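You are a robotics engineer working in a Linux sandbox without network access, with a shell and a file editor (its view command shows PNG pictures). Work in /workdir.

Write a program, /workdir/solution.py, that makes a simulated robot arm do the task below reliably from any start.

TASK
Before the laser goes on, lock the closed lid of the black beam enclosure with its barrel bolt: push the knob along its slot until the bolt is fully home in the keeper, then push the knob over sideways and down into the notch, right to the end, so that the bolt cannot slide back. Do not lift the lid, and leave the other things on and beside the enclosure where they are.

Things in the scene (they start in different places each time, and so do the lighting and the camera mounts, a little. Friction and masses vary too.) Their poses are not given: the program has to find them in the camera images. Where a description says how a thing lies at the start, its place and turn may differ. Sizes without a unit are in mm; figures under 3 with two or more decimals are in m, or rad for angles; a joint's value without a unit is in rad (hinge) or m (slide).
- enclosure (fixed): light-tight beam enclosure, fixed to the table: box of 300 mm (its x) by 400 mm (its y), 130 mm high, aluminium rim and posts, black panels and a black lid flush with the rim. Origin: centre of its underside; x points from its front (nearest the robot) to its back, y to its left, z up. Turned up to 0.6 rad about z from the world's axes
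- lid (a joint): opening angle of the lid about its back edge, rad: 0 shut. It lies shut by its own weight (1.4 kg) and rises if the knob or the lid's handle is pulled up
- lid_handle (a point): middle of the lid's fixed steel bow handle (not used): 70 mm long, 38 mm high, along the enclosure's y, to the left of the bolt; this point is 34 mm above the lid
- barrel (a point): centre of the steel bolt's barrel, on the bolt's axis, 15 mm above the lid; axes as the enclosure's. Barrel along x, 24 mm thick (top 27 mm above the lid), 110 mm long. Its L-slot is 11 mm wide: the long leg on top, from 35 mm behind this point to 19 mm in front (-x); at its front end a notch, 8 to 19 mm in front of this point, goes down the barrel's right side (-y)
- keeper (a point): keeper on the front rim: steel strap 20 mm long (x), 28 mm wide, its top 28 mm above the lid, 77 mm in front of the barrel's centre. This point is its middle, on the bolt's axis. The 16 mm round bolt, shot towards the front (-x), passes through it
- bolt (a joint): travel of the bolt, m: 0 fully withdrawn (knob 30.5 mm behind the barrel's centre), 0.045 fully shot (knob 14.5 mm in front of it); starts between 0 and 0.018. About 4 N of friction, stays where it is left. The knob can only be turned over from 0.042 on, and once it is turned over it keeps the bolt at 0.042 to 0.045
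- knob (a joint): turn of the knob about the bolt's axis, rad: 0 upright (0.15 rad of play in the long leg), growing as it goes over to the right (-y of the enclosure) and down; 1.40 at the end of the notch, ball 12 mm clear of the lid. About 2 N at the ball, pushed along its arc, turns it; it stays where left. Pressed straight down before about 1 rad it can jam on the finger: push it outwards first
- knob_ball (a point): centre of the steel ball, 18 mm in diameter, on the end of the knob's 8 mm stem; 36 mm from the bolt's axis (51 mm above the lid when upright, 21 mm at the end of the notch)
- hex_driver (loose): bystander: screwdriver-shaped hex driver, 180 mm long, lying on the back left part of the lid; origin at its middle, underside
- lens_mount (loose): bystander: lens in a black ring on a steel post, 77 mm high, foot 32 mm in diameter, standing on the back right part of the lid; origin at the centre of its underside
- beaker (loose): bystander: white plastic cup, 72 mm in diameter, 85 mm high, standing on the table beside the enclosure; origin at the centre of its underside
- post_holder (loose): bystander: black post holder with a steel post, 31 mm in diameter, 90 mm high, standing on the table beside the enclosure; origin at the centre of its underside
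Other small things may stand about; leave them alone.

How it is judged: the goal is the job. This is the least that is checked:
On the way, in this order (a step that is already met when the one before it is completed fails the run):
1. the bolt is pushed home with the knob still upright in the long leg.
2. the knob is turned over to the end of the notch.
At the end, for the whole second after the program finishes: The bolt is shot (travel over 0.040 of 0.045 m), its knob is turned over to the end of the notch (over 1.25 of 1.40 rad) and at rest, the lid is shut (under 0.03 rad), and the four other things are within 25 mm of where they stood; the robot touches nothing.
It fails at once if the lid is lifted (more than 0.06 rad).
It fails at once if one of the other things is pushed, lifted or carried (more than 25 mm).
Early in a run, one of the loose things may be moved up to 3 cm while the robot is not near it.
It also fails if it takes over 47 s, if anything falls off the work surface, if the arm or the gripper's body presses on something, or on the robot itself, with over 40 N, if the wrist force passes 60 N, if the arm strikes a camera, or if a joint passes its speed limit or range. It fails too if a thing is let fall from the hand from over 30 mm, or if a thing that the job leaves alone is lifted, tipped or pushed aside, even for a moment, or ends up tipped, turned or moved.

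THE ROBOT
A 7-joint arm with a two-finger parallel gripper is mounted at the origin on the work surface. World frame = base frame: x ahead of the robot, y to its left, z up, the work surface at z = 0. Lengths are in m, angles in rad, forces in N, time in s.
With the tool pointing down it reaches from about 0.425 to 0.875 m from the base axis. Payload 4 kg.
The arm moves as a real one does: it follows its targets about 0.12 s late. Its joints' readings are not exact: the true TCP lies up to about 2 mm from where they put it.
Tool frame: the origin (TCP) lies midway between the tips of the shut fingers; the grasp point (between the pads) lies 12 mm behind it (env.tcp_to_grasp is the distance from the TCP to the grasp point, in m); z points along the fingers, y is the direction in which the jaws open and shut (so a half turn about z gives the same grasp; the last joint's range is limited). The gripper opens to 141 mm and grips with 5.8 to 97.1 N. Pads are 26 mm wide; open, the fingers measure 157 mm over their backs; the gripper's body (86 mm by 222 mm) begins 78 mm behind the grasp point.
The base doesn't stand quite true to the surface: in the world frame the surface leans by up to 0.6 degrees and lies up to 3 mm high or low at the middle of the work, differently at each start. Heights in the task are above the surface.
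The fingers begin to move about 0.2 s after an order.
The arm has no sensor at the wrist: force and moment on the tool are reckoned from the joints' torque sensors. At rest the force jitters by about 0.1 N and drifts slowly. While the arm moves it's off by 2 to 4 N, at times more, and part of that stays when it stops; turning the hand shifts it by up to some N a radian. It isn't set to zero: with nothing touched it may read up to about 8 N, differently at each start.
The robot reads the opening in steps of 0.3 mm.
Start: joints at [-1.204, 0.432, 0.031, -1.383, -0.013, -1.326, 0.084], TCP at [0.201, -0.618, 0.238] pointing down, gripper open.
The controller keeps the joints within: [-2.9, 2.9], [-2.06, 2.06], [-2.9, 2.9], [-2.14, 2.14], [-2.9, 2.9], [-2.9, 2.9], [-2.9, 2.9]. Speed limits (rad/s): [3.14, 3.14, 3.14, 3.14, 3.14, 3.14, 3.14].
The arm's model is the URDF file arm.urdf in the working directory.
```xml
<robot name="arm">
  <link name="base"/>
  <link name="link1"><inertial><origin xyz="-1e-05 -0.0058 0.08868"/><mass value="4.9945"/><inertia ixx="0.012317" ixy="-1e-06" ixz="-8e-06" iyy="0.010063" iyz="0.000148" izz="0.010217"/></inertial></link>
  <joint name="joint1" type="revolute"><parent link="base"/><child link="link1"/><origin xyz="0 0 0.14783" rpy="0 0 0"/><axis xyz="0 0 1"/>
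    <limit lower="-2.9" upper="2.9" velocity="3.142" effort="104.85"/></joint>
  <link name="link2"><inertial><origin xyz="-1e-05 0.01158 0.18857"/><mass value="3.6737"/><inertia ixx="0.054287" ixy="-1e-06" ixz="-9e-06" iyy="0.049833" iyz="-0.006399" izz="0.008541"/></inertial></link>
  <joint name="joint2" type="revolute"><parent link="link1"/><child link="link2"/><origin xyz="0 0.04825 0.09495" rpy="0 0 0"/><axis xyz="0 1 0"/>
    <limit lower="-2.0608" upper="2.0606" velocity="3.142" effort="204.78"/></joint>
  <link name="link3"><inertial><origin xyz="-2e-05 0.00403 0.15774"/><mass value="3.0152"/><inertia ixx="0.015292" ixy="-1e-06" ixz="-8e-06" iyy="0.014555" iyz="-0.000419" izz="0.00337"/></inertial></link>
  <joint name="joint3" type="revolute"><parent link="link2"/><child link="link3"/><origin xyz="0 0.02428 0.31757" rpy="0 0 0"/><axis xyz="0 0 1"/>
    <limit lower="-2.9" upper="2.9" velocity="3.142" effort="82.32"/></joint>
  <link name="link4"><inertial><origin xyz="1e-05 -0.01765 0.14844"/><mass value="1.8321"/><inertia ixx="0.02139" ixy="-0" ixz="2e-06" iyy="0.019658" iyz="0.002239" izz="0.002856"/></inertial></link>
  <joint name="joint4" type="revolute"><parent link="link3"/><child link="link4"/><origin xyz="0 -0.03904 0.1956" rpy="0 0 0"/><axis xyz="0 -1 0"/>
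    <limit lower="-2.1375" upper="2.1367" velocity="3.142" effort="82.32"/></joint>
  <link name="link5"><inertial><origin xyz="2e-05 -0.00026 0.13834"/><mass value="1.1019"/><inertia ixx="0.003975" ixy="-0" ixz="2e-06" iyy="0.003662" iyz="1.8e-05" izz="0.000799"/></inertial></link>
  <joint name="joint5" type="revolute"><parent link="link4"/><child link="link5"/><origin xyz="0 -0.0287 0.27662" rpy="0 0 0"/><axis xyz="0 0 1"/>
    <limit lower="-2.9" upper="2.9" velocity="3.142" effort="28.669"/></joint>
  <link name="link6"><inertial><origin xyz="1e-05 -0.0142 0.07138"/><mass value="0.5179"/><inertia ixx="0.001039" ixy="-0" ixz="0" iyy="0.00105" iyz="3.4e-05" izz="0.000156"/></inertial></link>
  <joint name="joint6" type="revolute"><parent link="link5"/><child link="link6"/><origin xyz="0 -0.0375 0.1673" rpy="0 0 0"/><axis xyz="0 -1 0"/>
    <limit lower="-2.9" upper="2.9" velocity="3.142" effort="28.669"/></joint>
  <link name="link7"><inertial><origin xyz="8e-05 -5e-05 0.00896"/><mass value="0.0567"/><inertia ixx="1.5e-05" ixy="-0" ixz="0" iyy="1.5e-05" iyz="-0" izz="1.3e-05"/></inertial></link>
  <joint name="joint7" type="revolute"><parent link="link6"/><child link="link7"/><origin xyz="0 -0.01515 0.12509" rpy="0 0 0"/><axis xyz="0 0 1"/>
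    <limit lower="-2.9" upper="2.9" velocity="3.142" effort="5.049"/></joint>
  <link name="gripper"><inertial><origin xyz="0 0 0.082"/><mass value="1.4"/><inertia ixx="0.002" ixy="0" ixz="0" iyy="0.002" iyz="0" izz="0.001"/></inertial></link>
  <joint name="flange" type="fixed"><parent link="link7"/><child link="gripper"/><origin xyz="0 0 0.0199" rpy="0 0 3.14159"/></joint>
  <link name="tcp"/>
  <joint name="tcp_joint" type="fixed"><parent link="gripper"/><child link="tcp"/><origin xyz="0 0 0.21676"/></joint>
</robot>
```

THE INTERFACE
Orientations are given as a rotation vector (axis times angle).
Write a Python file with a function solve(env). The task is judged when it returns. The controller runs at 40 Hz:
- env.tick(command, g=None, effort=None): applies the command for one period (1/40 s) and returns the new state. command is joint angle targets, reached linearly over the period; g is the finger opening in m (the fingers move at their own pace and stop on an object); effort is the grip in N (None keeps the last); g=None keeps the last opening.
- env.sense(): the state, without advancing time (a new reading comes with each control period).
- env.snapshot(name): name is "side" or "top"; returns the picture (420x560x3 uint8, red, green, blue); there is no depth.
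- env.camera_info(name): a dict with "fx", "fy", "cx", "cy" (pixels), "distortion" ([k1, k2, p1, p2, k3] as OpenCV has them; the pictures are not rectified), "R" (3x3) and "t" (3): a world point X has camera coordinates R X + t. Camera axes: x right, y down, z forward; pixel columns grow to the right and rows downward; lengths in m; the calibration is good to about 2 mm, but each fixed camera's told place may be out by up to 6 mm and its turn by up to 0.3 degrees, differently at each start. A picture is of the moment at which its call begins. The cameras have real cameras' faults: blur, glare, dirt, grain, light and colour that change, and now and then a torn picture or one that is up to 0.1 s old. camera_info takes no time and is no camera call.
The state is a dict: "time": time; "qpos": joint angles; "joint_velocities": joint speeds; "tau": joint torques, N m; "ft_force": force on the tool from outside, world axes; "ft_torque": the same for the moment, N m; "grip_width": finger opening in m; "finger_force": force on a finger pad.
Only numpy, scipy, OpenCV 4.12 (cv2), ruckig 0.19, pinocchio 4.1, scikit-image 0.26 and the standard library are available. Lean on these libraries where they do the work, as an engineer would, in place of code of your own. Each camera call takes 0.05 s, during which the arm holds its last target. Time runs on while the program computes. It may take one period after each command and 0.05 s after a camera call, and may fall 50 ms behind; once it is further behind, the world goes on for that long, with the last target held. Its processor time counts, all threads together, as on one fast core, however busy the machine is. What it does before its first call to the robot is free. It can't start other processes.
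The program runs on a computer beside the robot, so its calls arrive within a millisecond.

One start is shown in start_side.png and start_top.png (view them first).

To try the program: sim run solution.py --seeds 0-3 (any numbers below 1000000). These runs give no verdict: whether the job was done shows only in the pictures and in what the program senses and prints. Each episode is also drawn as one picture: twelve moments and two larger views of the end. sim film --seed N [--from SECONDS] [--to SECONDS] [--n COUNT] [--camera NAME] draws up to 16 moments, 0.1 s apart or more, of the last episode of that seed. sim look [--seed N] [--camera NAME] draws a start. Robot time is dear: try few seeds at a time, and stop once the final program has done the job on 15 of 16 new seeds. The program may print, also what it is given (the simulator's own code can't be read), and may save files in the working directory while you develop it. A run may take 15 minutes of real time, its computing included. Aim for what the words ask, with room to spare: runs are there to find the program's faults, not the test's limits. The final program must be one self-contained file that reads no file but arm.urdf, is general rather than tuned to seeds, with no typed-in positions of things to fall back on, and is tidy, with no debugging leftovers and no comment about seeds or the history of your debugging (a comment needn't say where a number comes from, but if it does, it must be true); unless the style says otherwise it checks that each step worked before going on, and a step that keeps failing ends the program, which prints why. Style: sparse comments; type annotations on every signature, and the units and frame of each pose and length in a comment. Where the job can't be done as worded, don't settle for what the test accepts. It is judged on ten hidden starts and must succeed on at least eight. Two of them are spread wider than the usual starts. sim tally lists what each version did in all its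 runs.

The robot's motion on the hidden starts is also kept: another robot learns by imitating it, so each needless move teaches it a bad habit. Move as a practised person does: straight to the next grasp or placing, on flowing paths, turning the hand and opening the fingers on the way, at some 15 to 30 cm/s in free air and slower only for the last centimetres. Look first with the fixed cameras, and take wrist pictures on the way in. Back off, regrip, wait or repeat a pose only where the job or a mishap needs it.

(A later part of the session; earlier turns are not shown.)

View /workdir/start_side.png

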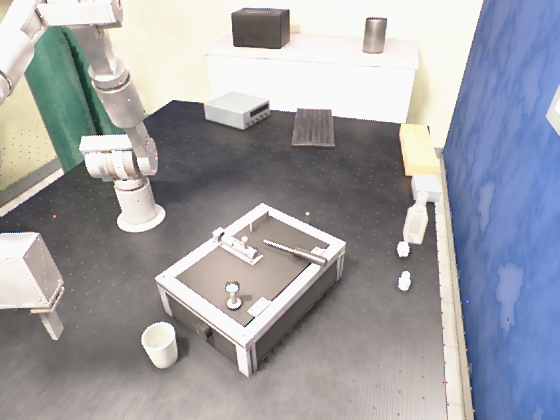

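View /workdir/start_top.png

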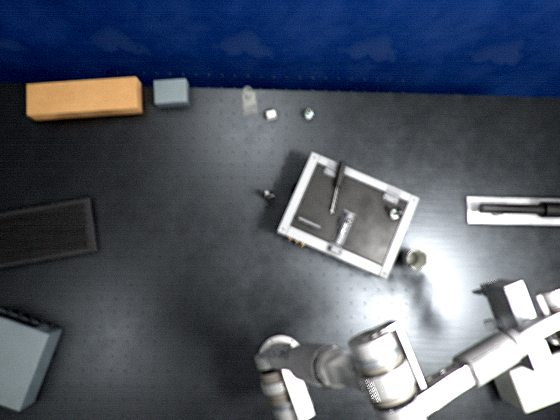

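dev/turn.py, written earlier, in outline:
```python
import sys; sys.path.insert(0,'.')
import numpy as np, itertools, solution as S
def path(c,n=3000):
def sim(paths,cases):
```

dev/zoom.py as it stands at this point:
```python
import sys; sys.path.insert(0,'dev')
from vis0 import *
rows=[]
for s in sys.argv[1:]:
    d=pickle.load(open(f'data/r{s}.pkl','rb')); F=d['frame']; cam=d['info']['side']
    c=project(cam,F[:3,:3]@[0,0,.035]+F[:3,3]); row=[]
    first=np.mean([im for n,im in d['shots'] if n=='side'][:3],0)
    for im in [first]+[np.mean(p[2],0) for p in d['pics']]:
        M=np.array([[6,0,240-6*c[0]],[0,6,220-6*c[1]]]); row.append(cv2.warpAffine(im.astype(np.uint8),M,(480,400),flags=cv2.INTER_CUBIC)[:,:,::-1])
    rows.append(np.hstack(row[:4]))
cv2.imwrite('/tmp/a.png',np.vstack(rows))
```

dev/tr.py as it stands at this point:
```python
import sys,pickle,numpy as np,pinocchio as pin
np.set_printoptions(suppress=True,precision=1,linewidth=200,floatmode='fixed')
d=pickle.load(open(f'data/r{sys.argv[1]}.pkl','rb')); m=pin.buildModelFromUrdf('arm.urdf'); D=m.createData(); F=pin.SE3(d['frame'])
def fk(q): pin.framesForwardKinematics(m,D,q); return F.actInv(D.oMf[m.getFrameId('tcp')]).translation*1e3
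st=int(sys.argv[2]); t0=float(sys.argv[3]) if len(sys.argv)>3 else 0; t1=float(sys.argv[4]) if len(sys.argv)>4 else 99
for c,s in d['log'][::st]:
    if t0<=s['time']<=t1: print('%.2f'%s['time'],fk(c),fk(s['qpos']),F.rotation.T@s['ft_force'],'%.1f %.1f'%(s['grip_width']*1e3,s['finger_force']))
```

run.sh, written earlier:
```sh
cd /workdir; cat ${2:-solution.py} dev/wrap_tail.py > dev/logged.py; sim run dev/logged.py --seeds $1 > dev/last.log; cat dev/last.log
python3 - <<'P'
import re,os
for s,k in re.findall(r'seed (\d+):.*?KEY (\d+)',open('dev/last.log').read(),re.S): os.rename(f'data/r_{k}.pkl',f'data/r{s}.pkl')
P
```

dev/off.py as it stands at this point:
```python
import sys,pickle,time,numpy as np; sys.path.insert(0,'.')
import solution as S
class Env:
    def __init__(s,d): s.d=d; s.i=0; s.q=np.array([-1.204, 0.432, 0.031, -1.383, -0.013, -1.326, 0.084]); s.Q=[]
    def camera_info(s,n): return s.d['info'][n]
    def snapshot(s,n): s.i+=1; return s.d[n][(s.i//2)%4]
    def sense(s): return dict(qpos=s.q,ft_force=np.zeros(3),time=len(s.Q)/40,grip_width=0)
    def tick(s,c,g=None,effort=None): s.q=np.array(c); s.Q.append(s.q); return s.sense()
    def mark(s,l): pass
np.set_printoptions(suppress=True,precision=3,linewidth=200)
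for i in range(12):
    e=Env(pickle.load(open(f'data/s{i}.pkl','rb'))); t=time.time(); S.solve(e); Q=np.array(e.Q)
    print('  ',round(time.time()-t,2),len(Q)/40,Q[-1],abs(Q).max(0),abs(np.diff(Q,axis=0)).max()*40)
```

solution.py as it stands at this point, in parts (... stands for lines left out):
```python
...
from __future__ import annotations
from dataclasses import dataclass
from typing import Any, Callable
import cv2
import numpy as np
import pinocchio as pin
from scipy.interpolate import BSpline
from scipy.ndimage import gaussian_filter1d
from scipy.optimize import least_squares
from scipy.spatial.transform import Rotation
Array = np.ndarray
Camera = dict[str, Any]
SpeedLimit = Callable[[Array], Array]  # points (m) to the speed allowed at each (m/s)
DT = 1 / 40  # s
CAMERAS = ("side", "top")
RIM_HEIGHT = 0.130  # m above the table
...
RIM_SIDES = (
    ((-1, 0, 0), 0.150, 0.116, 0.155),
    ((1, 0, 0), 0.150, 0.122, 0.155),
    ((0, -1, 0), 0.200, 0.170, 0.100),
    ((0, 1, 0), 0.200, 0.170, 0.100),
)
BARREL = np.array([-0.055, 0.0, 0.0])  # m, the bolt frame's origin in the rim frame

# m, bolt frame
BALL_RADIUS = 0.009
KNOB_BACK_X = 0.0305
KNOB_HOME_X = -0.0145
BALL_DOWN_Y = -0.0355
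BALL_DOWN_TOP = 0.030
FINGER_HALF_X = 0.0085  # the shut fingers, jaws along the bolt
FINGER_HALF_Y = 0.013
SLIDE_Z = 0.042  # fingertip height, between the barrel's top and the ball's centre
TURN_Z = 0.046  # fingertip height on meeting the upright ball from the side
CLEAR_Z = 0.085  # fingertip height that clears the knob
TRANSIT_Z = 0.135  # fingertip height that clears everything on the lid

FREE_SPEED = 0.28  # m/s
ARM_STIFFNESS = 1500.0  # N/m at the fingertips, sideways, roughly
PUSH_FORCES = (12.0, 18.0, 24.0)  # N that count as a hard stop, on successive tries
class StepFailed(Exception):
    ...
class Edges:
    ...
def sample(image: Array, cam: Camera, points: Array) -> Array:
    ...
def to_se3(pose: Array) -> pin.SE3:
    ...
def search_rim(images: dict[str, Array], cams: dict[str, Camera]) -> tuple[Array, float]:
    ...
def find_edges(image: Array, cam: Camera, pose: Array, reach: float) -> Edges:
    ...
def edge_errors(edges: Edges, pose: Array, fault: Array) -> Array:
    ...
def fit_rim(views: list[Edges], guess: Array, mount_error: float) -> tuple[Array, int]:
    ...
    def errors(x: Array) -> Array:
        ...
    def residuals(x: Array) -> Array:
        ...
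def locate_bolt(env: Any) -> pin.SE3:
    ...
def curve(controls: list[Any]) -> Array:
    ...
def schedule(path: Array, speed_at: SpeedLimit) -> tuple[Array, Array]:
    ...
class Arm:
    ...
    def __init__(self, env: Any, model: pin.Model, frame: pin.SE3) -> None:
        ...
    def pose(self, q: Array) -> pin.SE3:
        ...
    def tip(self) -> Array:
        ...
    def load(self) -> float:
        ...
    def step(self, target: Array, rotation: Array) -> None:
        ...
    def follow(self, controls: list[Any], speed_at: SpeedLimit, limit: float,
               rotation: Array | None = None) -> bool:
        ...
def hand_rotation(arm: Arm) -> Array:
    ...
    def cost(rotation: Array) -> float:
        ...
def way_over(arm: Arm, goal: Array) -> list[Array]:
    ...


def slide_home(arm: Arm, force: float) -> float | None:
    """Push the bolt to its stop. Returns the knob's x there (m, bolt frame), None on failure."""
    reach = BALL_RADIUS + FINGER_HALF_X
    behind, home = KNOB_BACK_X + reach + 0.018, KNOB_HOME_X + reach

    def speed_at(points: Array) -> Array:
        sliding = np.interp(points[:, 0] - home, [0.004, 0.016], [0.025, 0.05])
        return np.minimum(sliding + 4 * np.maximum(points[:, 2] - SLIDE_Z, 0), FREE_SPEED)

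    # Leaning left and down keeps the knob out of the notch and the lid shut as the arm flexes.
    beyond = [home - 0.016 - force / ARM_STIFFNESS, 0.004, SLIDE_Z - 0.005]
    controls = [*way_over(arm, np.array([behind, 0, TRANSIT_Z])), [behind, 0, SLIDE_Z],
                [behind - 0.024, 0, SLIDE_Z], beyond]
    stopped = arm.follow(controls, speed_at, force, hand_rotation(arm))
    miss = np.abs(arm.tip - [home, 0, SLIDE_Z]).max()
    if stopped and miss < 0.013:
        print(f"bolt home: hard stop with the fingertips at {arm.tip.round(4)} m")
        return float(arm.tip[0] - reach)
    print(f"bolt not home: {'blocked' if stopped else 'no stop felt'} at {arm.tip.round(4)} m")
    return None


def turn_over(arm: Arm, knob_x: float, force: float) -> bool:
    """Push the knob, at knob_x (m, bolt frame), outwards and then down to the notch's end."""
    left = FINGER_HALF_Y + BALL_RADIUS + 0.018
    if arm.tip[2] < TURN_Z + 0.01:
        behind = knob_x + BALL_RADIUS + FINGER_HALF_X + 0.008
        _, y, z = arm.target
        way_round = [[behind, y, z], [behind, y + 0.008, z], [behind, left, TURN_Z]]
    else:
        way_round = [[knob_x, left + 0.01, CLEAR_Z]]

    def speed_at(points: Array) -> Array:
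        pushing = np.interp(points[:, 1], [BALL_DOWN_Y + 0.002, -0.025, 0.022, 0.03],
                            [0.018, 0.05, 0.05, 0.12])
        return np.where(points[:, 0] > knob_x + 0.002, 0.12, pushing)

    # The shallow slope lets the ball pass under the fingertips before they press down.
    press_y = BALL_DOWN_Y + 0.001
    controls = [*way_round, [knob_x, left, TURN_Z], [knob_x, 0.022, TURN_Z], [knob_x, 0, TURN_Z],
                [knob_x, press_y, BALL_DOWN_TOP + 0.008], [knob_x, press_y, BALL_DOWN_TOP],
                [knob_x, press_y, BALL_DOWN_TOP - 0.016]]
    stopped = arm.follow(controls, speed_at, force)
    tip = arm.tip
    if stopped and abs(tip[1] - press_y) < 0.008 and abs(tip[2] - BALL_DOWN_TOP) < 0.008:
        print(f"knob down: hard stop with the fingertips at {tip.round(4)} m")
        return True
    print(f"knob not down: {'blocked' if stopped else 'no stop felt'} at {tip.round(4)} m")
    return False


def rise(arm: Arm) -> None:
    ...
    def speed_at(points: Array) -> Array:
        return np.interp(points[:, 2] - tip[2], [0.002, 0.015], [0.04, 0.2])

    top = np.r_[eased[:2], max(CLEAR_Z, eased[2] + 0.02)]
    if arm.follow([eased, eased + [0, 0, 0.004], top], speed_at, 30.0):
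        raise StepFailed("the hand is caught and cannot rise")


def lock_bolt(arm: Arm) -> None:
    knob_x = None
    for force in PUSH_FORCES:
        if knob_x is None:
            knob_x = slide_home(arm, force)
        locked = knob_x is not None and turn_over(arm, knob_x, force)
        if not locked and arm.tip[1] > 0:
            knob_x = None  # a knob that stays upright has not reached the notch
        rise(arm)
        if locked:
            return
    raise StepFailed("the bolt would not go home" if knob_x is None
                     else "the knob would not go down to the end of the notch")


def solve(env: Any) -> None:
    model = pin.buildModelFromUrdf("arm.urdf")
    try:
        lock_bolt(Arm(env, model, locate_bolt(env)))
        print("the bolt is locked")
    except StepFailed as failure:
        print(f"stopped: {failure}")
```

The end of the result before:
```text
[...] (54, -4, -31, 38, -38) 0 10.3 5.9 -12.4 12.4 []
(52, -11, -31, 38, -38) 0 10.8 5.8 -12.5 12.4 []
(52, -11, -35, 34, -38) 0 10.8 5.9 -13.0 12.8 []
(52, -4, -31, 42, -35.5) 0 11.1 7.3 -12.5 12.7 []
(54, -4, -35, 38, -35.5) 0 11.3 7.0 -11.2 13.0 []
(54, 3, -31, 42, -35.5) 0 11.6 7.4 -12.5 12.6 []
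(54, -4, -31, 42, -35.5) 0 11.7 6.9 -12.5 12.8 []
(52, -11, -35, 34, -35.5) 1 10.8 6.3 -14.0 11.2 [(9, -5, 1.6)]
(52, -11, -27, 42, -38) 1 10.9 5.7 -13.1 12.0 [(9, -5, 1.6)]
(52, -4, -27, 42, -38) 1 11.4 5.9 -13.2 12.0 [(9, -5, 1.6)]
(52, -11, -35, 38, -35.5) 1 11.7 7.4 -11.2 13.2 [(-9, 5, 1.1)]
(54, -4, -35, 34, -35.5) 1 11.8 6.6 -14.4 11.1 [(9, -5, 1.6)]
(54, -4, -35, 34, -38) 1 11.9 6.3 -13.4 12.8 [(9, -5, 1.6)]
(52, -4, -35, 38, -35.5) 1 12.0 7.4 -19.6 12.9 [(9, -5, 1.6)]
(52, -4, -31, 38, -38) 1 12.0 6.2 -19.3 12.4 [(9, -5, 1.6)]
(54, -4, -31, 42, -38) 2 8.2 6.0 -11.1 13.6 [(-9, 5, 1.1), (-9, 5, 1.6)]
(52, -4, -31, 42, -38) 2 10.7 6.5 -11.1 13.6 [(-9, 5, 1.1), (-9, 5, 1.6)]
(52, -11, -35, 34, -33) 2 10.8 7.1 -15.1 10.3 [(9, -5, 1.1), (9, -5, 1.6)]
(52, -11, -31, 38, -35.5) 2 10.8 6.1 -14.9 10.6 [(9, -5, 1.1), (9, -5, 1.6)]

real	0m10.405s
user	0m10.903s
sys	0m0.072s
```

```bash
cd /workdir; cat > dev/turn2.py <<'E'
import sys; sys.path.insert(0,'dev')
from turn import *
cases=list(itertools.product((-10,-5,0,5,10),(-4,-1.5,1,3.5,6),(.6,1.1,1.6)))
C=list(itertools.product((50,52,53),(2,-4,-10),(-24,-28,-32),(38,41,44),(-35,-37,-39),(0,-3)))
def mk(z0,y1,y2,z2,y3,dy): return [[40,z0],[22,z0],[y1,z0],[y2,z2],[y3,30],[y3+dy,14]]
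peak,th,rel,done=sim([path(mk(*c)) for c in C],cases)
bad=(th<1.39)|~done|(abs(rel)>13)
for i in list(np.lexsort((peak.max(1),bad.sum(1)))[:25]): print(C[i],bad[i].sum(),peak[i].max().round(1),peak[i].mean().round(1),rel[i].min().round(1),rel[i].max().round(1),(th[i]<1.39).sum(),[tuple(cases[j]) for j in np.where(bad[i])[0]][:8])
E
python3 dev/turn2.py
```

```text
(52, -10, -28, 41, -37, 0) 2 8.5 5.7 -14.4 13.0 0 [(10, -4, 1.1), (10, -4, 1.6)]
(52, -4, -28, 41, -37, 0) 2 9.6 6.0 -14.6 12.8 0 [(10, -4, 1.1), (10, -4, 1.6)]
(52, -10, -32, 38, -35, 0) 2 10.4 6.6 -14.5 12.9 0 [(10, -4, 1.1), (10, -4, 1.6)]
(53, -4, -28, 41, -37, 0) 2 10.5 5.9 -14.3 12.8 0 [(10, -4, 1.1), (10, -4, 1.6)]
(53, -4, -32, 38, -35, -3) 2 10.7 6.3 -14.5 12.9 0 [(10, -4, 1.1), (10, -4, 1.6)]
(52, -4, -32, 38, -35, 0) 2 10.8 6.9 -15.1 12.7 0 [(10, -4, 1.1), (10, -4, 1.6)]
(52, -4, -32, 38, -35, -3) 2 10.8 6.3 -15.0 12.9 0 [(10, -4, 1.1), (10, -4, 1.6)]
(52, 2, -28, 41, -37, 0) 2 12.0 6.7 -19.7 12.8 1 [(10, -4, 1.1), (10, -4, 1.6)]
(53, -10, -28, 41, -39, -3) 3 8.2 5.2 -12.2 16.9 0 [(-10, 6, 0.6), (-10, 6, 1.1), (-10, 6, 1.6)]
(52, -10, -32, 38, -35, -3) 3 8.4 6.0 -14.5 13.0 0 [(-10, 6, 1.1), (10, -4, 1.1), (10, -4, 1.6)]
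(52, -10, -32, 38, -37, 0) 3 8.4 6.0 -12.7 13.6 0 [(-10, 6, 0.6), (-10, 6, 1.1), (-10, 6, 1.6)]
(52, -10, -32, 38, -37, -3) 3 8.4 5.5 -12.7 14.3 0 [(-10, 6, 0.6), (-10, 6, 1.1), (-10, 6, 1.6)]
(52, -10, -28, 41, -39, 0) 3 8.4 5.4 -12.3 14.5 0 [(-10, 6, 0.6), (-10, 6, 1.1), (-10, 6, 1.6)]
(52, -10, -28, 41, -39, -3) 3 8.5 5.1 -12.2 14.6 0 [(-10, 6, 0.6), (-10, 6, 1.1), (-10, 6, 1.6)]
(52, -10, -28, 38, -37, 0) 3 8.5 5.5 -16.0 12.3 0 [(10, -4, 0.6), (10, -4, 1.1), (10, -4, 1.6)]
(52, -10, -24, 41, -39, 0) 3 8.5 5.4 -14.8 13.1 0 [(-10, 6, 0.6), (10, -4, 1.1), (10, -4, 1.6)]
(52, -10, -28, 38, -37, -3) 3 8.5 5.3 -16.0 12.5 0 [(10, -4, 0.6), (10, -4, 1.1), (10, -4, 1.6)]
(52, -10, -28, 38, -39, 0) 3 8.5 5.4 -14.2 13.6 0 [(-10, 6, 0.6), (-10, 6, 1.1), (10, -4, 1.6)]
(52, -10, -24, 41, -39, -3) 3 8.5 5.5 -14.7 13.5 0 [(-10, 6, 0.6), (10, -4, 1.1), (10, -4, 1.6)]
(52, -4, -24, 44, -37, -3) 3 8.7 5.4 -15.9 12.9 0 [(10, -4, 0.6), (10, -4, 1.1), (10, -4, 1.6)]
(53, -4, -28, 41, -37, -3) 3 8.8 5.5 -14.2 13.5 0 [(-10, 6, 0.6), (10, -4, 1.1), (10, -4, 1.6)]
(53, -4, -28, 41, -39, 0) 3 8.8 5.6 -12.3 14.5 0 [(-10, 6, 0.6), (-10, 6, 1.1), (-10, 6, 1.6)]
(53, -4, -28, 41, -39, -3) 3 8.8 5.5 -12.2 14.6 0 [(-10, 6, 0.6), (-10, 6, 1.1), (-10, 6, 1.6)]
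(53, -10, -32, 38, -37, -3) 3 9.1 5.5 -12.7 16.2 0 [(-10, 6, 0.6), (-10, 6, 1.1), (-10, 6, 1.6)]
(52, -4, -28, 41, -39, 0) 3 9.5 5.8 -12.3 14.5 0 [(-10, 6, 0.6), (-10, 6, 1.1), (-10, 6, 1.6)]
```

```bash
cd /workdir; python3 - <<'E'
s=open('solution.py').read()
def r(a,b):
    global s
    assert a in s,a
    s=s.replace(a,b)
r("TURN_Z = 0.046","TURN_Z = 0.052")
r("BALL_DOWN_Y = -0.0355\n","PRESS_Y = -0.037  # over the ball at the end of the notch\n")
r("miss < 0.013","miss < 0.016")
r("if arm.tip[2] < TURN_Z + 0.01:","if arm.target[2] < TURN_Z:")
a=s.index("    def speed_at(points: Array) -> Array:\n        pushing"); b=s.index("    stopped = arm.follow(controls, speed_at, force)\n")
s=s[:a]+'''    def speed_at(points: Array) -> Array:
        pushing = np.interp(points[:, 2] - BALL_DOWN_TOP, [0.003, 0.014], [0.018, 0.055])
        return np.where(points[:, 1] > 0.028, 0.12, np.where(points[:, 0] > knob_x + 0.002,
                                                             0.12, pushing))

    # The fingertips' edge meets the ball at its middle and rolls over it. Lower down, the
    # ball would stick to the fingers' side and jam.
    sweep = [(left, TURN_Z), (0.022, TURN_Z), (-0.010, TURN_Z), (-0.028, BALL_DOWN_TOP + 0.011),
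             (PRESS_Y, BALL_DOWN_TOP), (PRESS_Y, BALL_DOWN_TOP - 0.016)]  # y, z
    controls = [*way_round, *([knob_x, y, z] for y, z in sweep)]
'''+s[b:]
r('''        return np.where(points[:, 1] > 0.028, 0.12, np.where(points[:, 0] > knob_x + 0.002,
                                                             0.12, pushing))
''','''        in_free_air = (points[:, 1] > 0.028) | (points[:, 0] > knob_x + 0.002)
        return np.where(in_free_air, 0.12, pushing)
''')
r("abs(tip[1] - press_y) < 0.008 and abs(tip[2] - BALL_DOWN_TOP) < 0.008","abs(tip[1] - PRESS_Y) < 0.008 and -0.010 < tip[2] - BALL_DOWN_TOP < 0.006")
a=s.index("def lock_bolt"); b=s.index("def solve")
s=s[:a]+'''def lock_bolt(arm: Arm) -> None:
    knob_x = None  # m, bolt frame, once the stop has been felt
    upright = True
    for force in PUSH_FORCES:
        if upright:
            felt_x = slide_home(arm, force)
            if felt_x is None:
                upright = knob_x is None  # a knob that was felt before has now turned away
                rise(arm)
                continue
            knob_x = felt_x
        locked = turn_over(arm, knob_x, force)
        upright = arm.tip[1] > 0.007  # held by the long leg: the bolt is short of the notch
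        rise(arm)
        if locked:
            return
    raise StepFailed("the bolt would not go home" if upright
                     else "the knob would not go down to the end of the notch")


'''+s[b:]
open('solution.py','w').write(s)
E
mk(){ cat solution.py > dev/var.py; echo "$1" >> dev/var.py; }
F='grep -v -e KEY -e drawn -e printed -e ^1.run'
mk "BARREL=BARREL+[-0.006,-0.008,-0.004]"; bash dev/run.sh 6 dev/var.py | $F
mk "BARREL=BARREL+[0,0.008,-0.004]"; bash dev/run.sh 7 dev/var.py | $F
mk "BARREL=BARREL+[0,-0.008,0.004]"; bash dev/run.sh 9 dev/var.py | $F
mk "BARREL=BARREL+[0,0.008,0.004]"; bash dev/run.sh 10 dev/var.py | $F
mk "
_f=Arm.follow; _n=[0]
def _follow(a,c,s,l,r=None):
    _n[0]+=1
    if _n[0]==1:
        c[-1]=[0.011,0.002,0.04]; _f(a,c,s,l,r)
        for _ in range(8): a.step(a.target,a.rotation)
        return True
    return _f(a,c,s,l,r)
Arm.follow=_follow"; bash dev/run.sh 11 dev/var.py | $F
python3 dev/zoom.py 6 7 9 10 11; python3 dev/tr.py 11 4 5.5 9.5
```

View /tmp/a.png

```text
seed 6: ran (10.2 s, 0.1 s of it while the program computed)
  peaks (forces smoothed over 0.04 s; joint_speed as a share of its limit): {'wrist_N': 18.48, 'joint_speed': 0.24}
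    enclosure at [ 0.5767 -0.1485  0.1312] m, turned -0.014 rad (match 3.6, 156 edge points)
    bolt home: hard stop with the fingertips at [0.0105 0.0006 0.0404] m
    knob down: hard stop with the fingertips at [-0.0056 -0.0348  0.0328] m
    the bolt is locked
seed 7: ran (11.22 s, 0.12 s of it while the program computed)
  peaks (forces smoothed over 0.04 s; joint_speed as a share of its limit): {'wrist_N': 20.51, 'joint_speed': 0.23}
    enclosure at [0.5774 0.1245 0.1311] m, turned -0.007 rad (match 3.6, 173 edge points)
    bolt home: hard stop with the fingertips at [0.0067 0.0001 0.0405] m
    knob down: hard stop with the fingertips at [-0.0105 -0.034   0.0334] m
    the bolt is locked
seed 9: ran (11.6 s, 0.1 s of it while the program computed)
  peaks (forces smoothed over 0.04 s; joint_speed as a share of its limit): {'wrist_N': 17.78, 'joint_speed': 0.16}
    enclosure at [ 0.6117 -0.076   0.1295] m, turned 0.566 rad (match 3.3, 181 edge points)
    bolt home: hard stop with the fingertips at [0.0028 0.0021 0.0411] m
    knob down: hard stop with the fingertips at [-0.0148 -0.0399  0.0237] m
    the bolt is locked
seed 10: ran (10.84 s, 0.09 s of it while the program computed)
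  peaks (forces smoothed over 0.04 s; joint_speed as a share of its limit): {'wrist_N': 17.28, 'joint_speed': 0.34}
    enclosure at [ 0.5549 -0.1517  0.1308] m, turned -0.438 rad (match 3.6, 166 edge points)
    bolt home: hard stop with the fingertips at [0.0046 0.0005 0.0398] m
    knob down: hard stop with the fingertips at [-0.0122 -0.0396  0.0244] m
    the bolt is locked
seed 11: ran (17.01 s, 0.11 s of it while the program computed)
  peaks (forces smoothed over 0.04 s; joint_speed as a share of its limit): {'wrist_N': 25.5, 'joint_speed': 0.33}
    enclosure at [ 0.5534 -0.0647  0.1297] m, turned -0.435 rad (match 3.3, 140 edge points)
    bolt home: hard stop with the fingertips at [0.012  0.0001 0.0407] m
    knob not down: blocked at [-0.0045  0.0134  0.0533] m
    bolt home: hard stop with the fingertips at [0.0038 0.0015 0.0401] m
    knob down: hard stop with the fingertips at [-0.0132 -0.0382  0.0254] m
    the bolt is locked
5.53 [20.0 16.1 42.6] [16.2 12.6 39.9] [-4.2  0.1 -1.6] 0.5 0.0
5.63 [20.0 26.8 46.7] [18.2 18.0 42.3] [-3.9 -0.4 -2.1] 0.5 0.0
5.73 [17.5 35.3 50.1] [18.6 27.6 46.1] [-2.4 -1.2 -0.7] 0.5 0.0
5.83 [11.6 39.5 51.8] [16.1 37.9 49.0] [-2.2 -0.8 -1.4] 0.5 0.0
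5.93 [ 2.7 39.6 52.0] [11.3 43.9 50.4] [-2.8  1.2  0.9] 0.5 0.0
6.03 [-3.8 36.4 52.0] [ 3.2 42.3 51.5] [-4.1  1.2 -2.8] 0.5 0.0
6.13 [-5.5 30.2 52.0] [-3.4 37.9 51.9] [-4.6  1.6 -2.1] 0.5 0.0
6.23 [-5.5 24.3 52.0] [-6.6 31.3 52.0] [-2.9  1.1 -1.9] 0.5 0.0
6.33 [-5.5 18.8 52.0] [-6.1 24.8 52.1] [-3.3  0.9 -2.7] 0.5 0.0
6.43 [-5.5 13.3 52.0] [-5.2 20.3 52.2] [-5.2  5.2  0.5] 0.5 1.5
6.53 [-5.5  7.8 52.0] [-5.1 17.0 52.5] [-7.3  9.0  1.6] 0.5 3.7
6.63 [-5.5  2.3 51.9] [-4.6 14.5 53.1] [-8.6 15.7  2.6] 0.5 5.8
6.73 [-5.5 -0.4 51.8] [-4.2 11.9 53.7] [-7.9 18.3  6.2] 0.5 8.0
6.83 [-5.4  1.1 51.9] [-3.7 10.0 54.6] [-7.3 16.5  7.3] 0.5 6.8
6.93 [-5.1  4.9 52.4] [-6.6  6.4 54.9] [-11.8   3.9  11.1] 0.5 8.5
7.03 [-4.8  8.8 52.9] [-7.3  4.2 54.8] [-10.8  -0.4   5.5] 0.5 3.4
7.13 [-4.6 12.8 53.6] [-7.4  4.4 54.6] [-9.7 -1.6  8.2] 0.5 4.8
7.23 [-4.3 16.7 54.4] [-7.1  4.3 54.7] [-11.5  -1.8   6.6] 0.5 4.6
7.33 [-4.1 19.9 55.6] [-7.1  5.6 55.0] [-9.8 -2.7  5.8] 0.5 3.8
7.43 [-4.0 20.3 58.9] [-5.2 10.5 56.2] [-3.6 -2.2 -2.6] 0.5 0.0
7.53 [-4.0 20.3 66.5] [-3.3 17.4 59.5] [-3.5 -0.2 -1.9] 0.5 0.0
7.63 [-4.0 20.3 76.6] [-4.4 19.7 64.7] [-3.7 -0.5 -1.8] 0.5 0.0
7.73 [-4.0 20.3 83.1] [-3.4 18.6 73.8] [-3.1  0.8 -2.3] 0.5 0.0
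7.83 [-4.0 20.3 84.9] [-2.5 17.6 80.9] [-2.5  1.4 -2.8] 0.5 0.0
7.93 [-4.0 20.3 85.1] [-2.9 18.0 83.8] [-4.1  0.5 -1.5] 0.5 0.0
8.03 [-4.0 20.3 86.8] [-3.6 19.2 84.6] [-4.2 -0.2 -2.3] 0.5 0.0
8.13 [-3.8 20.2 93.0] [-4.0 19.5 86.7] [-2.2 -0.8 -3.5] 0.5 0.0
8.23 [ -2.4  19.8 104.1] [-3.9 19.8 92.8] [-4.2 -0.6 -3.4] 0.5 0.0
8.33 [  1.9  18.5 117.8] [ -2.7  20.3 103.7] [-4.3  0.8 -3.5] 0.5 0.0
8.43 [  9.5  16.4 127.9] [ -0.1  20.7 116.8] [-6.9 -1.5 -0.8] 0.5 0.0
8.53 [ 20.0  13.3 133.5] [  7.5  19.7 128.8] [-6.6 -0.7 -1.4] 0.5 0.0
8.63 [ 33.7   9.3 134.9] [ 18.4  16.3 135.0] [-6.2  0.3 -2.5] 0.5 0.0
8.73 [ 46.7   5.6 131.9] [ 31.8  11.9 135.8] [-4.5 -0.0 -0.9] 0.5 0.0
8.83 [ 56.1   2.9 124.8] [ 45.9   7.1 132.3] [-3.4  0.4 -0.4] 0.5 0.0
8.93 [ 62.5   1.0 113.2] [ 56.1   0.6 125.0] [-3.5  0.0 -0.0] 0.5 0.0
9.03 [65.7  0.1 96.2] [ 63.7  -3.7 114.9] [-3.1 -0.8  0.7] 0.5 0.0
9.13 [65.8 -0.0 76.9] [68.7 -1.9 99.0] [-1.9 -0.8  0.9] 0.5 0.0
9.23 [64.5 -0.0 61.7] [67.8  1.9 80.5] [-2.7  0.7 -1.8] 0.5 0.0
9.33 [62.3 -0.0 51.3] [66.1  3.5 65.1] [-3.5  1.0 -1.2] 0.5 0.0
9.43 [59.1 -0.0 44.8] [64.2  1.0 53.9] [-4.6  1.2 -1.6] 0.5 0.0
```

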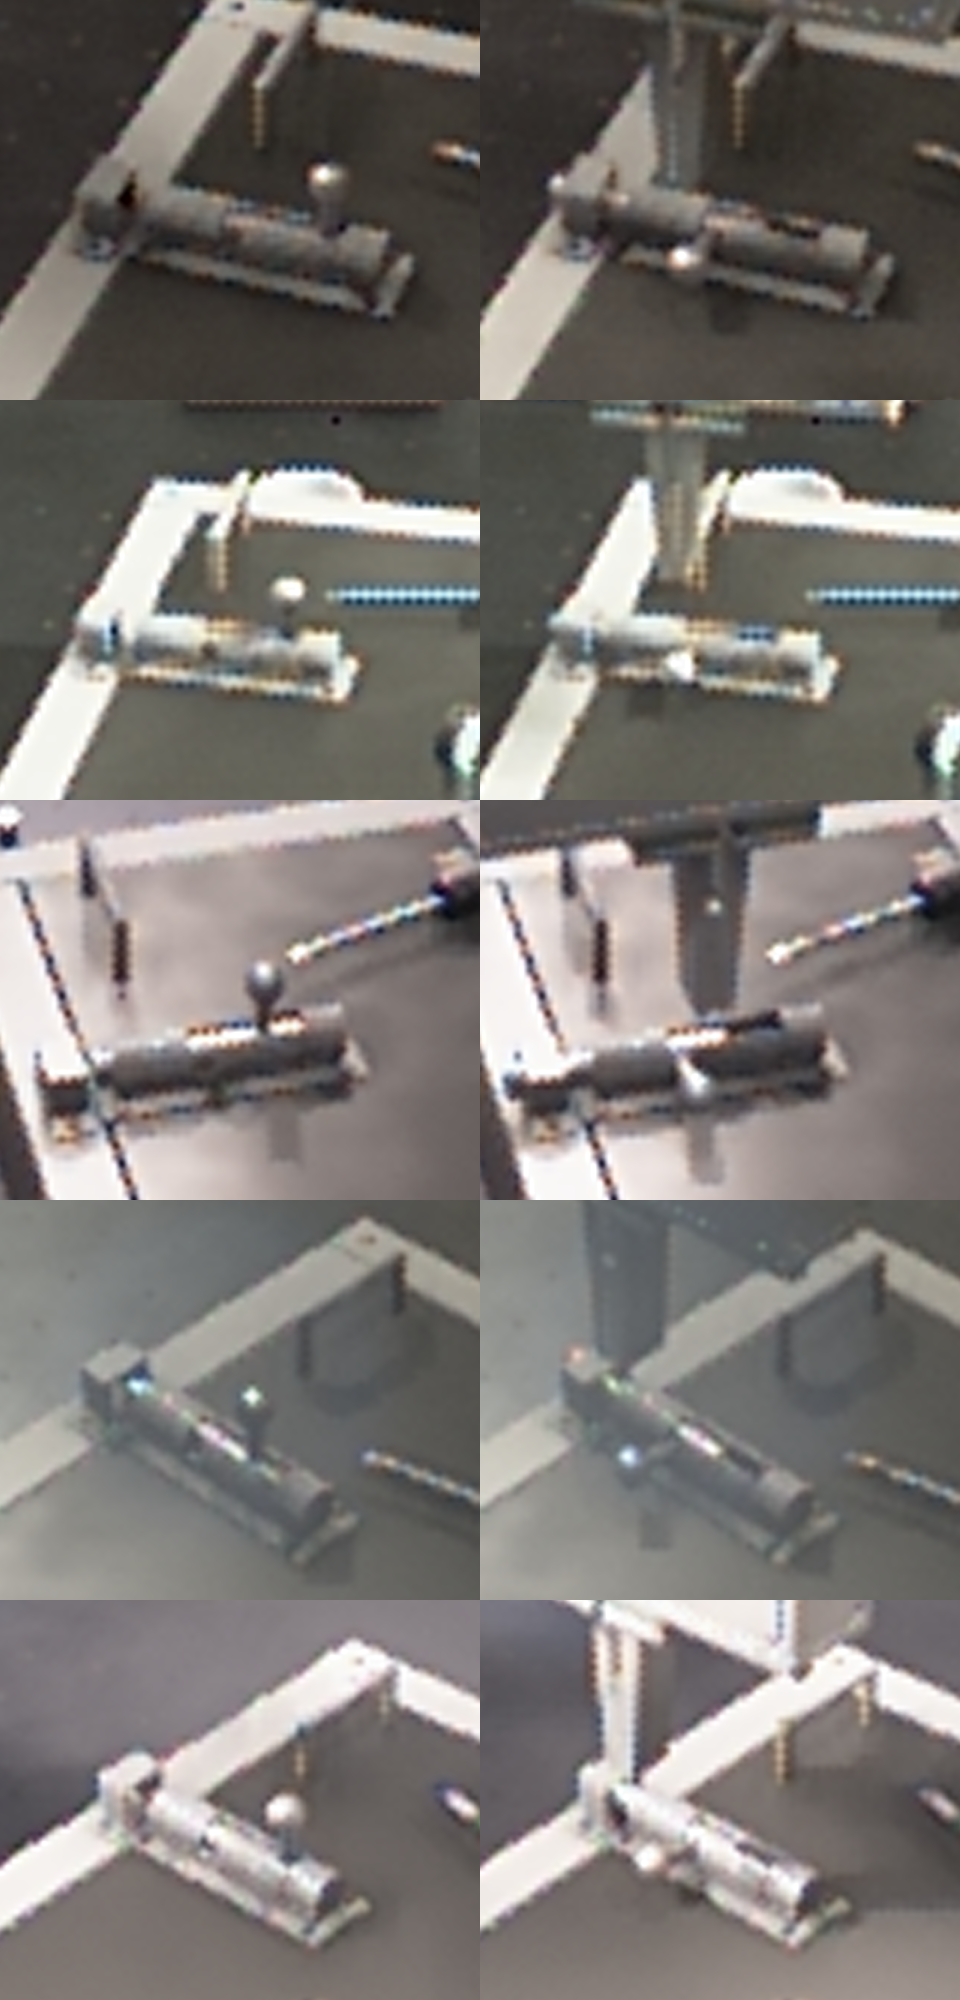

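```bash
cd /workdir; cat > dev/blind.py <<'E'
import sys,pickle,numpy as np; sys.path.insert(0,'.')
import solution as S
class Env:
    def __init__(s,d,b): s.d=d; s.i=0; s.b=b
    def camera_info(s,n): return s.d['info'][n]
    def snapshot(s,n):
        s.i+=1; im=s.d[n][(s.i//2)%4]
        return np.full_like(im,255) if n in s.b else im
for i in (1,5,9,11):
  for b in((),('top',),('side',),('top','side')):
    print(i,b,end=' ')
    try: S.locate_bolt(Env(pickle.load(open(f'data/s{i}.pkl','rb')),b))
    except S.StepFailed as e: print(e)
E
python3 dev/blind.py | uniq; sed -n '1,55p;150,400p' solution.py
```

```text
1 () enclosure at [0.5789 0.1448 0.1289] m, turned 0.169 rad (match 2.9, 179 edge points)
1 ('top',) enclosure at [0.5818 0.1391 0.1292] m, turned 0.167 rad (match 1.9, 88 edge points)
1 ('side',) enclosure at [0.576  0.1514 0.1296] m, turned 0.169 rad (match 2.1, 90 edge points)
1 ('top', 'side') enclosure at [0.54 0.25 0.13] m, turned -0.480 rad (match 0.0, 0 edge points)
enclosure at [0.54 0.25 0.13] m, turned -0.480 rad (match 0.0, 0 edge points)
the enclosure was not found in the pictures
5 () enclosure at [0.5716 0.1719 0.1304] m, turned -0.349 rad (match 2.8, 142 edge points)
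5 ('top',) enclosure at [0.5717 0.1604 0.1316] m, turned -0.342 rad (match 0.8, 38 edge points)
enclosure at [0.5719 0.1596 0.1315] m, turned -0.342 rad (match 1.2, 71 edge points)
the enclosure was not found in the pictures
5 ('side',) enclosure at [0.5717 0.1762 0.1302] m, turned -0.352 rad (match 2.1, 106 edge points)
5 ('top', 'side') enclosure at [ 0.66  -0.225  0.13 ] m, turned -0.800 rad (match 0.0, 0 edge points)
enclosure at [ 0.66  -0.225  0.13 ] m, turned -0.800 rad (match 0.0, 0 edge points)
the enclosure was not found in the pictures
9 () enclosure at [ 0.6117 -0.076   0.1297] m, turned 0.565 rad (match 3.3, 180 edge points)
9 ('top',) enclosure at [ 0.6073 -0.0767  0.1296] m, turned 0.568 rad (match 1.8, 74 edge points)
9 ('side',) enclosure at [ 0.6171 -0.0751  0.13  ] m, turned 0.564 rad (match 1.9, 105 edge points)
9 ('top', 'side') enclosure at [ 0.58 -0.41  0.13] m, turned -0.360 rad (match 0.0, 0 edge points)
enclosure at [ 0.58 -0.41  0.13] m, turned -0.360 rad (match 0.0, 0 edge points)
the enclosure was not found in the pictures
11 () enclosure at [ 0.5533 -0.0648  0.1298] m, turned -0.434 rad (match 3.2, 138 edge points)
11 ('top',) enclosure at [ 0.5562 -0.0663  0.1306] m, turned -0.434 rad (match 1.9, 76 edge points)
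11 ('side',) enclosure at [ 0.5495 -0.0632  0.1291] m, turned -0.436 rad (match 1.6, 66 edge points)
enclosure at [ 0.5473 -0.0648  0.1302] m, turned -0.441 rad (match 1.7, 61 edge points)
enclosure at [ 0.5482 -0.0629  0.1293] m, turned -0.433 rad (match 1.7, 66 edge points)
the enclosure was not found in the pictures
11 ('top', 'side') enclosure at [ 0.785 -0.445  0.13 ] m, turned 0.040 rad (match 0.0, 0 edge points)
enclosure at [ 0.785 -0.445  0.13 ] m, turned 0.040 rad (match 0.0, 0 edge points)
the enclosure was not found in the pictures
"""Lock the beam enclosure's barrel bolt by pushing its knob with the shut fingers.

Units are m, rad, s and N throughout. Frames:
  world: the robot's base frame.
  rim:   the enclosure's axes, origin at the middle of its top face.
  bolt:  the enclosure's axes, origin on the lid under the barrel's centre.
"""
from __future__ import annotations

from dataclasses import dataclass
from typing import Any, Callable

import cv2
import numpy as np
import pinocchio as pin
from scipy.interpolate import BSpline
from scipy.ndimage import gaussian_filter1d
from scipy.optimize import least_squares
from scipy.spatial.transform import Rotation

Array = np.ndarray
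Camera = dict[str, Any]
SpeedLimit = Callable[[Array], Array]  # points (m) to the speed allowed at each (m/s)

DT = 1 / 40  # s
CAMERAS = ("side", "top")

RIM_HEIGHT = 0.130  # m above the table
# Per side of the rim: outward normal (rim frame), distance of the outer and the inner edge
# from the origin (m), half the length that is searched for edges (m).
RIM_SIDES = (
    ((-1, 0, 0), 0.150, 0.116, 0.155),
    ((1, 0, 0), 0.150, 0.122, 0.155),
    ((0, -1, 0), 0.200, 0.170, 0.100),
    ((0, 1, 0), 0.200, 0.170, 0.100),
)
BARREL = np.array([-0.055, 0.0, 0.0])  # m, the bolt frame's origin in the rim frame

# m, bolt frame
BALL_RADIUS = 0.009
KNOB_BACK_X = 0.0305
KNOB_HOME_X = -0.0145
PRESS_Y = -0.037  # over the ball at the end of the notch
BALL_DOWN_TOP = 0.030
FINGER_HALF_X = 0.0085  # the shut fingers, jaws along the bolt
FINGER_HALF_Y = 0.013
SLIDE_Z = 0.042  # fingertip height, between the barrel's top and the ball's centre
TURN_Z = 0.052  # fingertip height on meeting the upright ball from the side
CLEAR_Z = 0.085  # fingertip height that clears the knob
TRANSIT_Z = 0.135  # fingertip height that clears everything on the lid

FREE_SPEED = 0.28  # m/s
ARM_STIFFNESS = 1500.0  # N/m at the fingertips, sideways, roughly
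PUSH_FORCES = (12.0, 18.0, 24.0)  # N that count as a hard stop, on successive tries

    rim = to_se3(pose)
    rays = Rotation.from_rotvec(fault[3:6]).apply(edges.rays) @ rim.rotation
    eye = rim.actInv(edges.eye + fault[:3])
    points = eye - rays * (eye[2] / rays[:, 2:])
    return np.sum(points * edges.normals, 1) - edges.distances - fault[6] * edges.polarity


def fit_rim(views: list[Edges], guess: Array, mount_error: float) -> tuple[Array, int]:
    """Rim pose (m, rad, world) and the number of edge points that agree with it.

    mount_error scales how far each camera may be from where it is said to be.
    """
    spread = np.tile(np.r_[mount_error * np.repeat([0.003, 0.0025], 3), 0.002], len(views))

    def errors(x: Array) -> Array:
        faults = x[6:].reshape(-1, 7)
        return np.concatenate([edge_errors(v, x[:6], f) for v, f in zip(views, faults)])

    def residuals(x: Array) -> Array:
        e = errors(x)
        robust = e / (1 + (e / 0.0015) ** 2) ** 0.35 / 0.002
        return np.r_[robust, (x[2] - RIM_HEIGHT) / 0.002, x[3:5] / 0.005, x[6:] / spread]

    x = least_squares(residuals, np.r_[guess, 0 * spread], x_scale=0.003, max_nfev=20).x
    return x[:6], int(np.sum(np.abs(errors(x)) < 0.002))


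def locate_bolt(env: Any) -> pin.SE3:
    """The bolt frame in the world (m), from both fixed cameras."""
    cams = {name: env.camera_info(name) for name in CAMERAS}
    for _ in range(3):
        shots = [{name: env.snapshot(name).mean(2) for name in CAMERAS} for _ in range(3)]
        images = {name: np.median([s[name] for s in shots], 0).astype(np.float32)
                  for name in CAMERAS}
        rough, score = search_rim(images, cams)
        views = []
        for name in CAMERAS:
            edges = find_edges(images[name], cams[name], rough, 0.018)
            apparent, _ = fit_rim([edges], rough, 0.01)
            views.append(find_edges(images[name], cams[name], apparent, 0.007))
        pose, agreeing = fit_rim(views, rough, 1.0)
        print(f"enclosure at {pose[:3].round(4)} m, turned {pose[5]:.3f} rad "
              f"(match {score:.1f}, {agreeing} edge points)")
        if score > 1.5 and agreeing >= 70:
            return to_se3(pose) * pin.SE3(np.eye(3), BARREL)
    raise StepFailed("the enclosure was not found in the pictures")


# ---------------------------------------------------------------- motion

def curve(controls: list[Any]) -> Array:
    """Dense points on the smooth curve that rounds a polygon (m, any frame)."""
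    points = np.array(controls, float)
    degree = min(2, len(points) - 1)
    knots = np.r_[[0] * degree, np.linspace(0, 1, len(points) - degree + 1), [1] * degree]
    return BSpline(knots, points, degree)(np.linspace(0, 1, 1200))


def schedule(path: Array, speed_at: SpeedLimit) -> tuple[Array, Array]:
    """One point of path (m) per period, rest to rest, and the share of the way each is at."""
    accel = 0.5  # m/s^2
    steps = np.maximum(np.linalg.norm(np.diff(path, axis=0), axis=1), 1e-9)
    length = np.r_[0, np.cumsum(steps)]
    heading = np.gradient(path, length, axis=0)
    bend = np.linalg.norm(np.gradient(heading, length, axis=0), axis=1)
    squared = np.minimum(speed_at(path) ** 2, accel / (bend + 1e-6))
    squared[[0, -1]] = 0
    ramp = 2 * accel * length
    squared = np.minimum.accumulate(squared - ramp) + ramp
    squared = np.minimum.accumulate((squared + ramp)[::-1])[::-1] - ramp
    speed = np.sqrt(np.maximum(squared, 1e-10))
    times = np.r_[0, np.cumsum(2 * steps / (speed[1:] + speed[:-1]))]
    done = np.interp(np.arange(-2 * DT, times[-1] + 3 * DT, DT), times, length)
    done = gaussian_filter1d(done, 1.5, mode="nearest")
    return np.stack([np.interp(done, length, axis) for axis in path.T], 1), done / length[-1]


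class Arm:
    """Moves the TCP; positions (m) and rotations are in the bolt frame."""

    def __init__(self, env: Any, model: pin.Model, frame: pin.SE3) -> None:
        self.env, self.model, self.frame = env, model, frame
        self.data = model.createData()
        self.tcp_id = model.getFrameId("tcp")
        self.state = env.sense()
        self.wrist_zero = np.array(self.state["ft_force"])  # N, world
        self.command = np.array(self.state["qpos"])  # rad
        start = self.pose(self.command)
        self.target, self.rotation = start.translation.copy(), start.rotation.copy()

    def pose(self, q: Array) -> pin.SE3:
        """TCP pose (m, bolt frame) at joint angles q (rad)."""
        pin.framesForwardKinematics(self.model, self.data, q)
        return self.frame.actInv(self.data.oMf[self.tcp_id])

    @property
    def tip(self) -> Array:
        return self.pose(self.state["qpos"]).translation.copy()

    @property
    def load(self) -> float:
        """Force (N) with which the hand presses on something."""
        # The pad reading is the mean of two pads; the wrist estimate is a noisy backstop.
        wrist = np.linalg.norm(self.state["ft_force"] - self.wrist_zero) - 10.0
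        return float(max(2 * self.state["finger_force"], wrist))

    def step(self, target: Array, rotation: Array) -> None:
        """Command a TCP pose (m, bolt frame) for one period, with the fingers shut."""
        q = self.command.copy()
        weights = np.array([1, 1, 0.15, 1, 0.5, 1, 1])  # keeps the elbow from swinging out
        for _ in range(3):
            error = pin.log6(self.pose(q).actInv(pin.SE3(rotation, target))).vector
            jac = pin.computeFrameJacobian(self.model, self.data, q, self.tcp_id) * weights
            q += weights * (jac.T @ np.linalg.solve(jac @ jac.T + 1e-6 * np.eye(6), error))
            q = np.clip(q, self.model.lowerPositionLimit + 0.02,
                        self.model.upperPositionLimit - 0.02)
        self.command = self.command + np.clip(q - self.command, -2 * DT, 2 * DT)
        self.target, self.rotation = target, rotation
        self.state = self.env.tick(self.command, g=0.0, effort=40.0)

    def follow(self, controls: list[Any], speed_at: SpeedLimit, limit: float,
               rotation: Array | None = None) -> bool:
        """Go round controls (m, bolt frame), turning to rotation on the way.

        Stops and returns True if the load rises past limit (N). A load carried over from
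        the last move is given time to fade.
        """
        start = self.rotation
        turn = np.zeros(3) if rotation is None else pin.log3(start.T @ rotation)
        points, shares = schedule(curve([self.target, *controls]), speed_at)
        for period, (point, share) in enumerate(zip(points, shares)):
            u = min(1.0, share / 0.75)
            self.step(point, start @ pin.exp3(turn * u * u * (3 - 2 * u)))
            if self.load > (limit if period * DT > 0.6 else 45.0):
                return True
        return False


# ---------------------------------------------------------------- the job

def hand_rotation(arm: Arm) -> Array:
    """Fingers down, jaws along the bolt (bolt frame): the nearer way that joint 7 can reach."""
    here, there = arm.frame.act(arm.target), arm.frame.translation
    swing = np.arctan2(there[1], there[0]) - np.arctan2(here[1], here[0])  # rad

    def cost(rotation: Array) -> float:
        turn = pin.log3(arm.rotation.T @ rotation)[2]
        return abs(turn) + 10 * (abs(arm.command[6] + swing + turn) > 2.65)

    return min((np.array([[0, s, 0], [s, 0, 0], [0, 0, -1.0]]) for s in (1, -1)), key=cost)


def way_over(arm: Arm, goal: Array) -> list[Array]:
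    """Control points (m, bolt frame) that lead from the hand to goal, above the lid's things."""
    if np.linalg.norm(arm.target - goal) < 0.2:
        return [np.r_[arm.target[:2], goal[2]], goal]
    middle = arm.frame.act(np.r_[(arm.target + goal)[:2] / 2, TRANSIT_Z])
    middle[:2] *= max(1.0, 0.56 / np.hypot(*middle[:2]))  # stay out from the base
    return [arm.frame.actInv(middle), goal]


def slide_home(arm: Arm, force: float) -> float | None:
    """Push the bolt to its stop. Returns the knob's x there (m, bolt frame), None on failure."""
    reach = BALL_RADIUS + FINGER_HALF_X
    behind, home = KNOB_BACK_X + reach + 0.018, KNOB_HOME_X + reach

    def speed_at(points: Array) -> Array:
        sliding = np.interp(points[:, 0] - home, [0.004, 0.016], [0.025, 0.05])
        return np.minimum(sliding + 4 * np.maximum(points[:, 2] - SLIDE_Z, 0), FREE_SPEED)

    # Leaning left and down keeps the knob out of the notch and the lid shut as the arm flexes.
    beyond = [home - 0.016 - force / ARM_STIFFNESS, 0.004, SLIDE_Z - 0.005]
    controls = [*way_over(arm, np.array([behind, 0, TRANSIT_Z])), [behind, 0, SLIDE_Z],
                [behind - 0.024, 0, SLIDE_Z], beyond]
    stopped = arm.follow(controls, speed_at, force, hand_rotation(arm))
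    miss = np.abs(arm.tip - [home, 0, SLIDE_Z]).max()
    if stopped and miss < 0.016:
        print(f"bolt home: hard stop with the fingertips at {arm.tip.round(4)} m")
        return float(arm.tip[0] - reach)
    print(f"bolt not home: {'blocked' if stopped else 'no stop felt'} at {arm.tip.round(4)} m")
    return None


def turn_over(arm: Arm, knob_x: float, force: float) -> bool:
    """Push the knob, at knob_x (m, bolt frame), outwards and then down to the notch's end."""
    left = FINGER_HALF_Y + BALL_RADIUS + 0.018
    if arm.target[2] < TURN_Z:
        behind = knob_x + BALL_RADIUS + FINGER_HALF_X + 0.008
        _, y, z = arm.target
        way_round = [[behind, y, z], [behind, y + 0.008, z], [behind, left, TURN_Z]]
    else:
        way_round = [[knob_x, left + 0.01, CLEAR_Z]]

    def speed_at(points: Array) -> Array:
        pushing = np.interp(points[:, 2] - BALL_DOWN_TOP, [0.003, 0.014], [0.018, 0.055])
        in_free_air = (points[:, 1] > 0.028) | (points[:, 0] > knob_x + 0.002)
        return np.where(in_free_air, 0.12, pushing)

    # The fingertips' edge meets the ball at its middle and rolls over it. Lower down, the
    # ball would stick to the fingers' side and jam.
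    sweep = [(left, TURN_Z), (0.022, TURN_Z), (-0.010, TURN_Z), (-0.028, BALL_DOWN_TOP + 0.011),
             (PRESS_Y, BALL_DOWN_TOP), (PRESS_Y, BALL_DOWN_TOP - 0.016)]  # y, z
    controls = [*way_round, *([knob_x, y, z] for y, z in sweep)]
    stopped = arm.follow(controls, speed_at, force)
    tip = arm.tip
    if stopped and abs(tip[1] - PRESS_Y) < 0.008 and -0.010 < tip[2] - BALL_DOWN_TOP < 0.006:
        print(f"knob down: hard stop with the fingertips at {tip.round(4)} m")
        return True
    print(f"knob not down: {'blocked' if stopped else 'no stop felt'} at {tip.round(4)} m")
    return False


def rise(arm: Arm) -> None:
    """Take the load off the fingers, then lift them clear of the knob."""
    tip = arm.tip
    eased = tip + 0.5 * (tip - arm.target)

    def speed_at(points: Array) -> Array:
        return np.interp(points[:, 2] - tip[2], [0.002, 0.015], [0.04, 0.2])

    top = np.r_[eased[:2], max(CLEAR_Z, eased[2] + 0.02)]
    if arm.follow([eased, eased + [0, 0, 0.004], top], speed_at, 30.0):
        raise StepFailed("the hand is caught and cannot rise")


def lock_bolt(arm: Arm) -> None:
    knob_x = None  # m, bolt frame, once the stop has been felt
    upright = True
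    for force in PUSH_FORCES:
        if upright:
            felt_x = slide_home(arm, force)
            if felt_x is None:
                upright = knob_x is None  # a knob that was felt before has now turned away
                rise(arm)
                continue
            knob_x = felt_x
        locked = turn_over(arm, knob_x, force)
        upright = arm.tip[1] > 0.007  # held by the long leg: the bolt is short of the notch
        rise(arm)
        if locked:
            return
    raise StepFailed("the bolt would not go home" if upright
                     else "the knob would not go down to the end of the notch")


def solve(env: Any) -> None:
    model = pin.buildModelFromUrdf("arm.urdf")
    try:
        lock_bolt(Arm(env, model, locate_bolt(env)))
        print("the bolt is locked")
    except StepFailed as failure:
```

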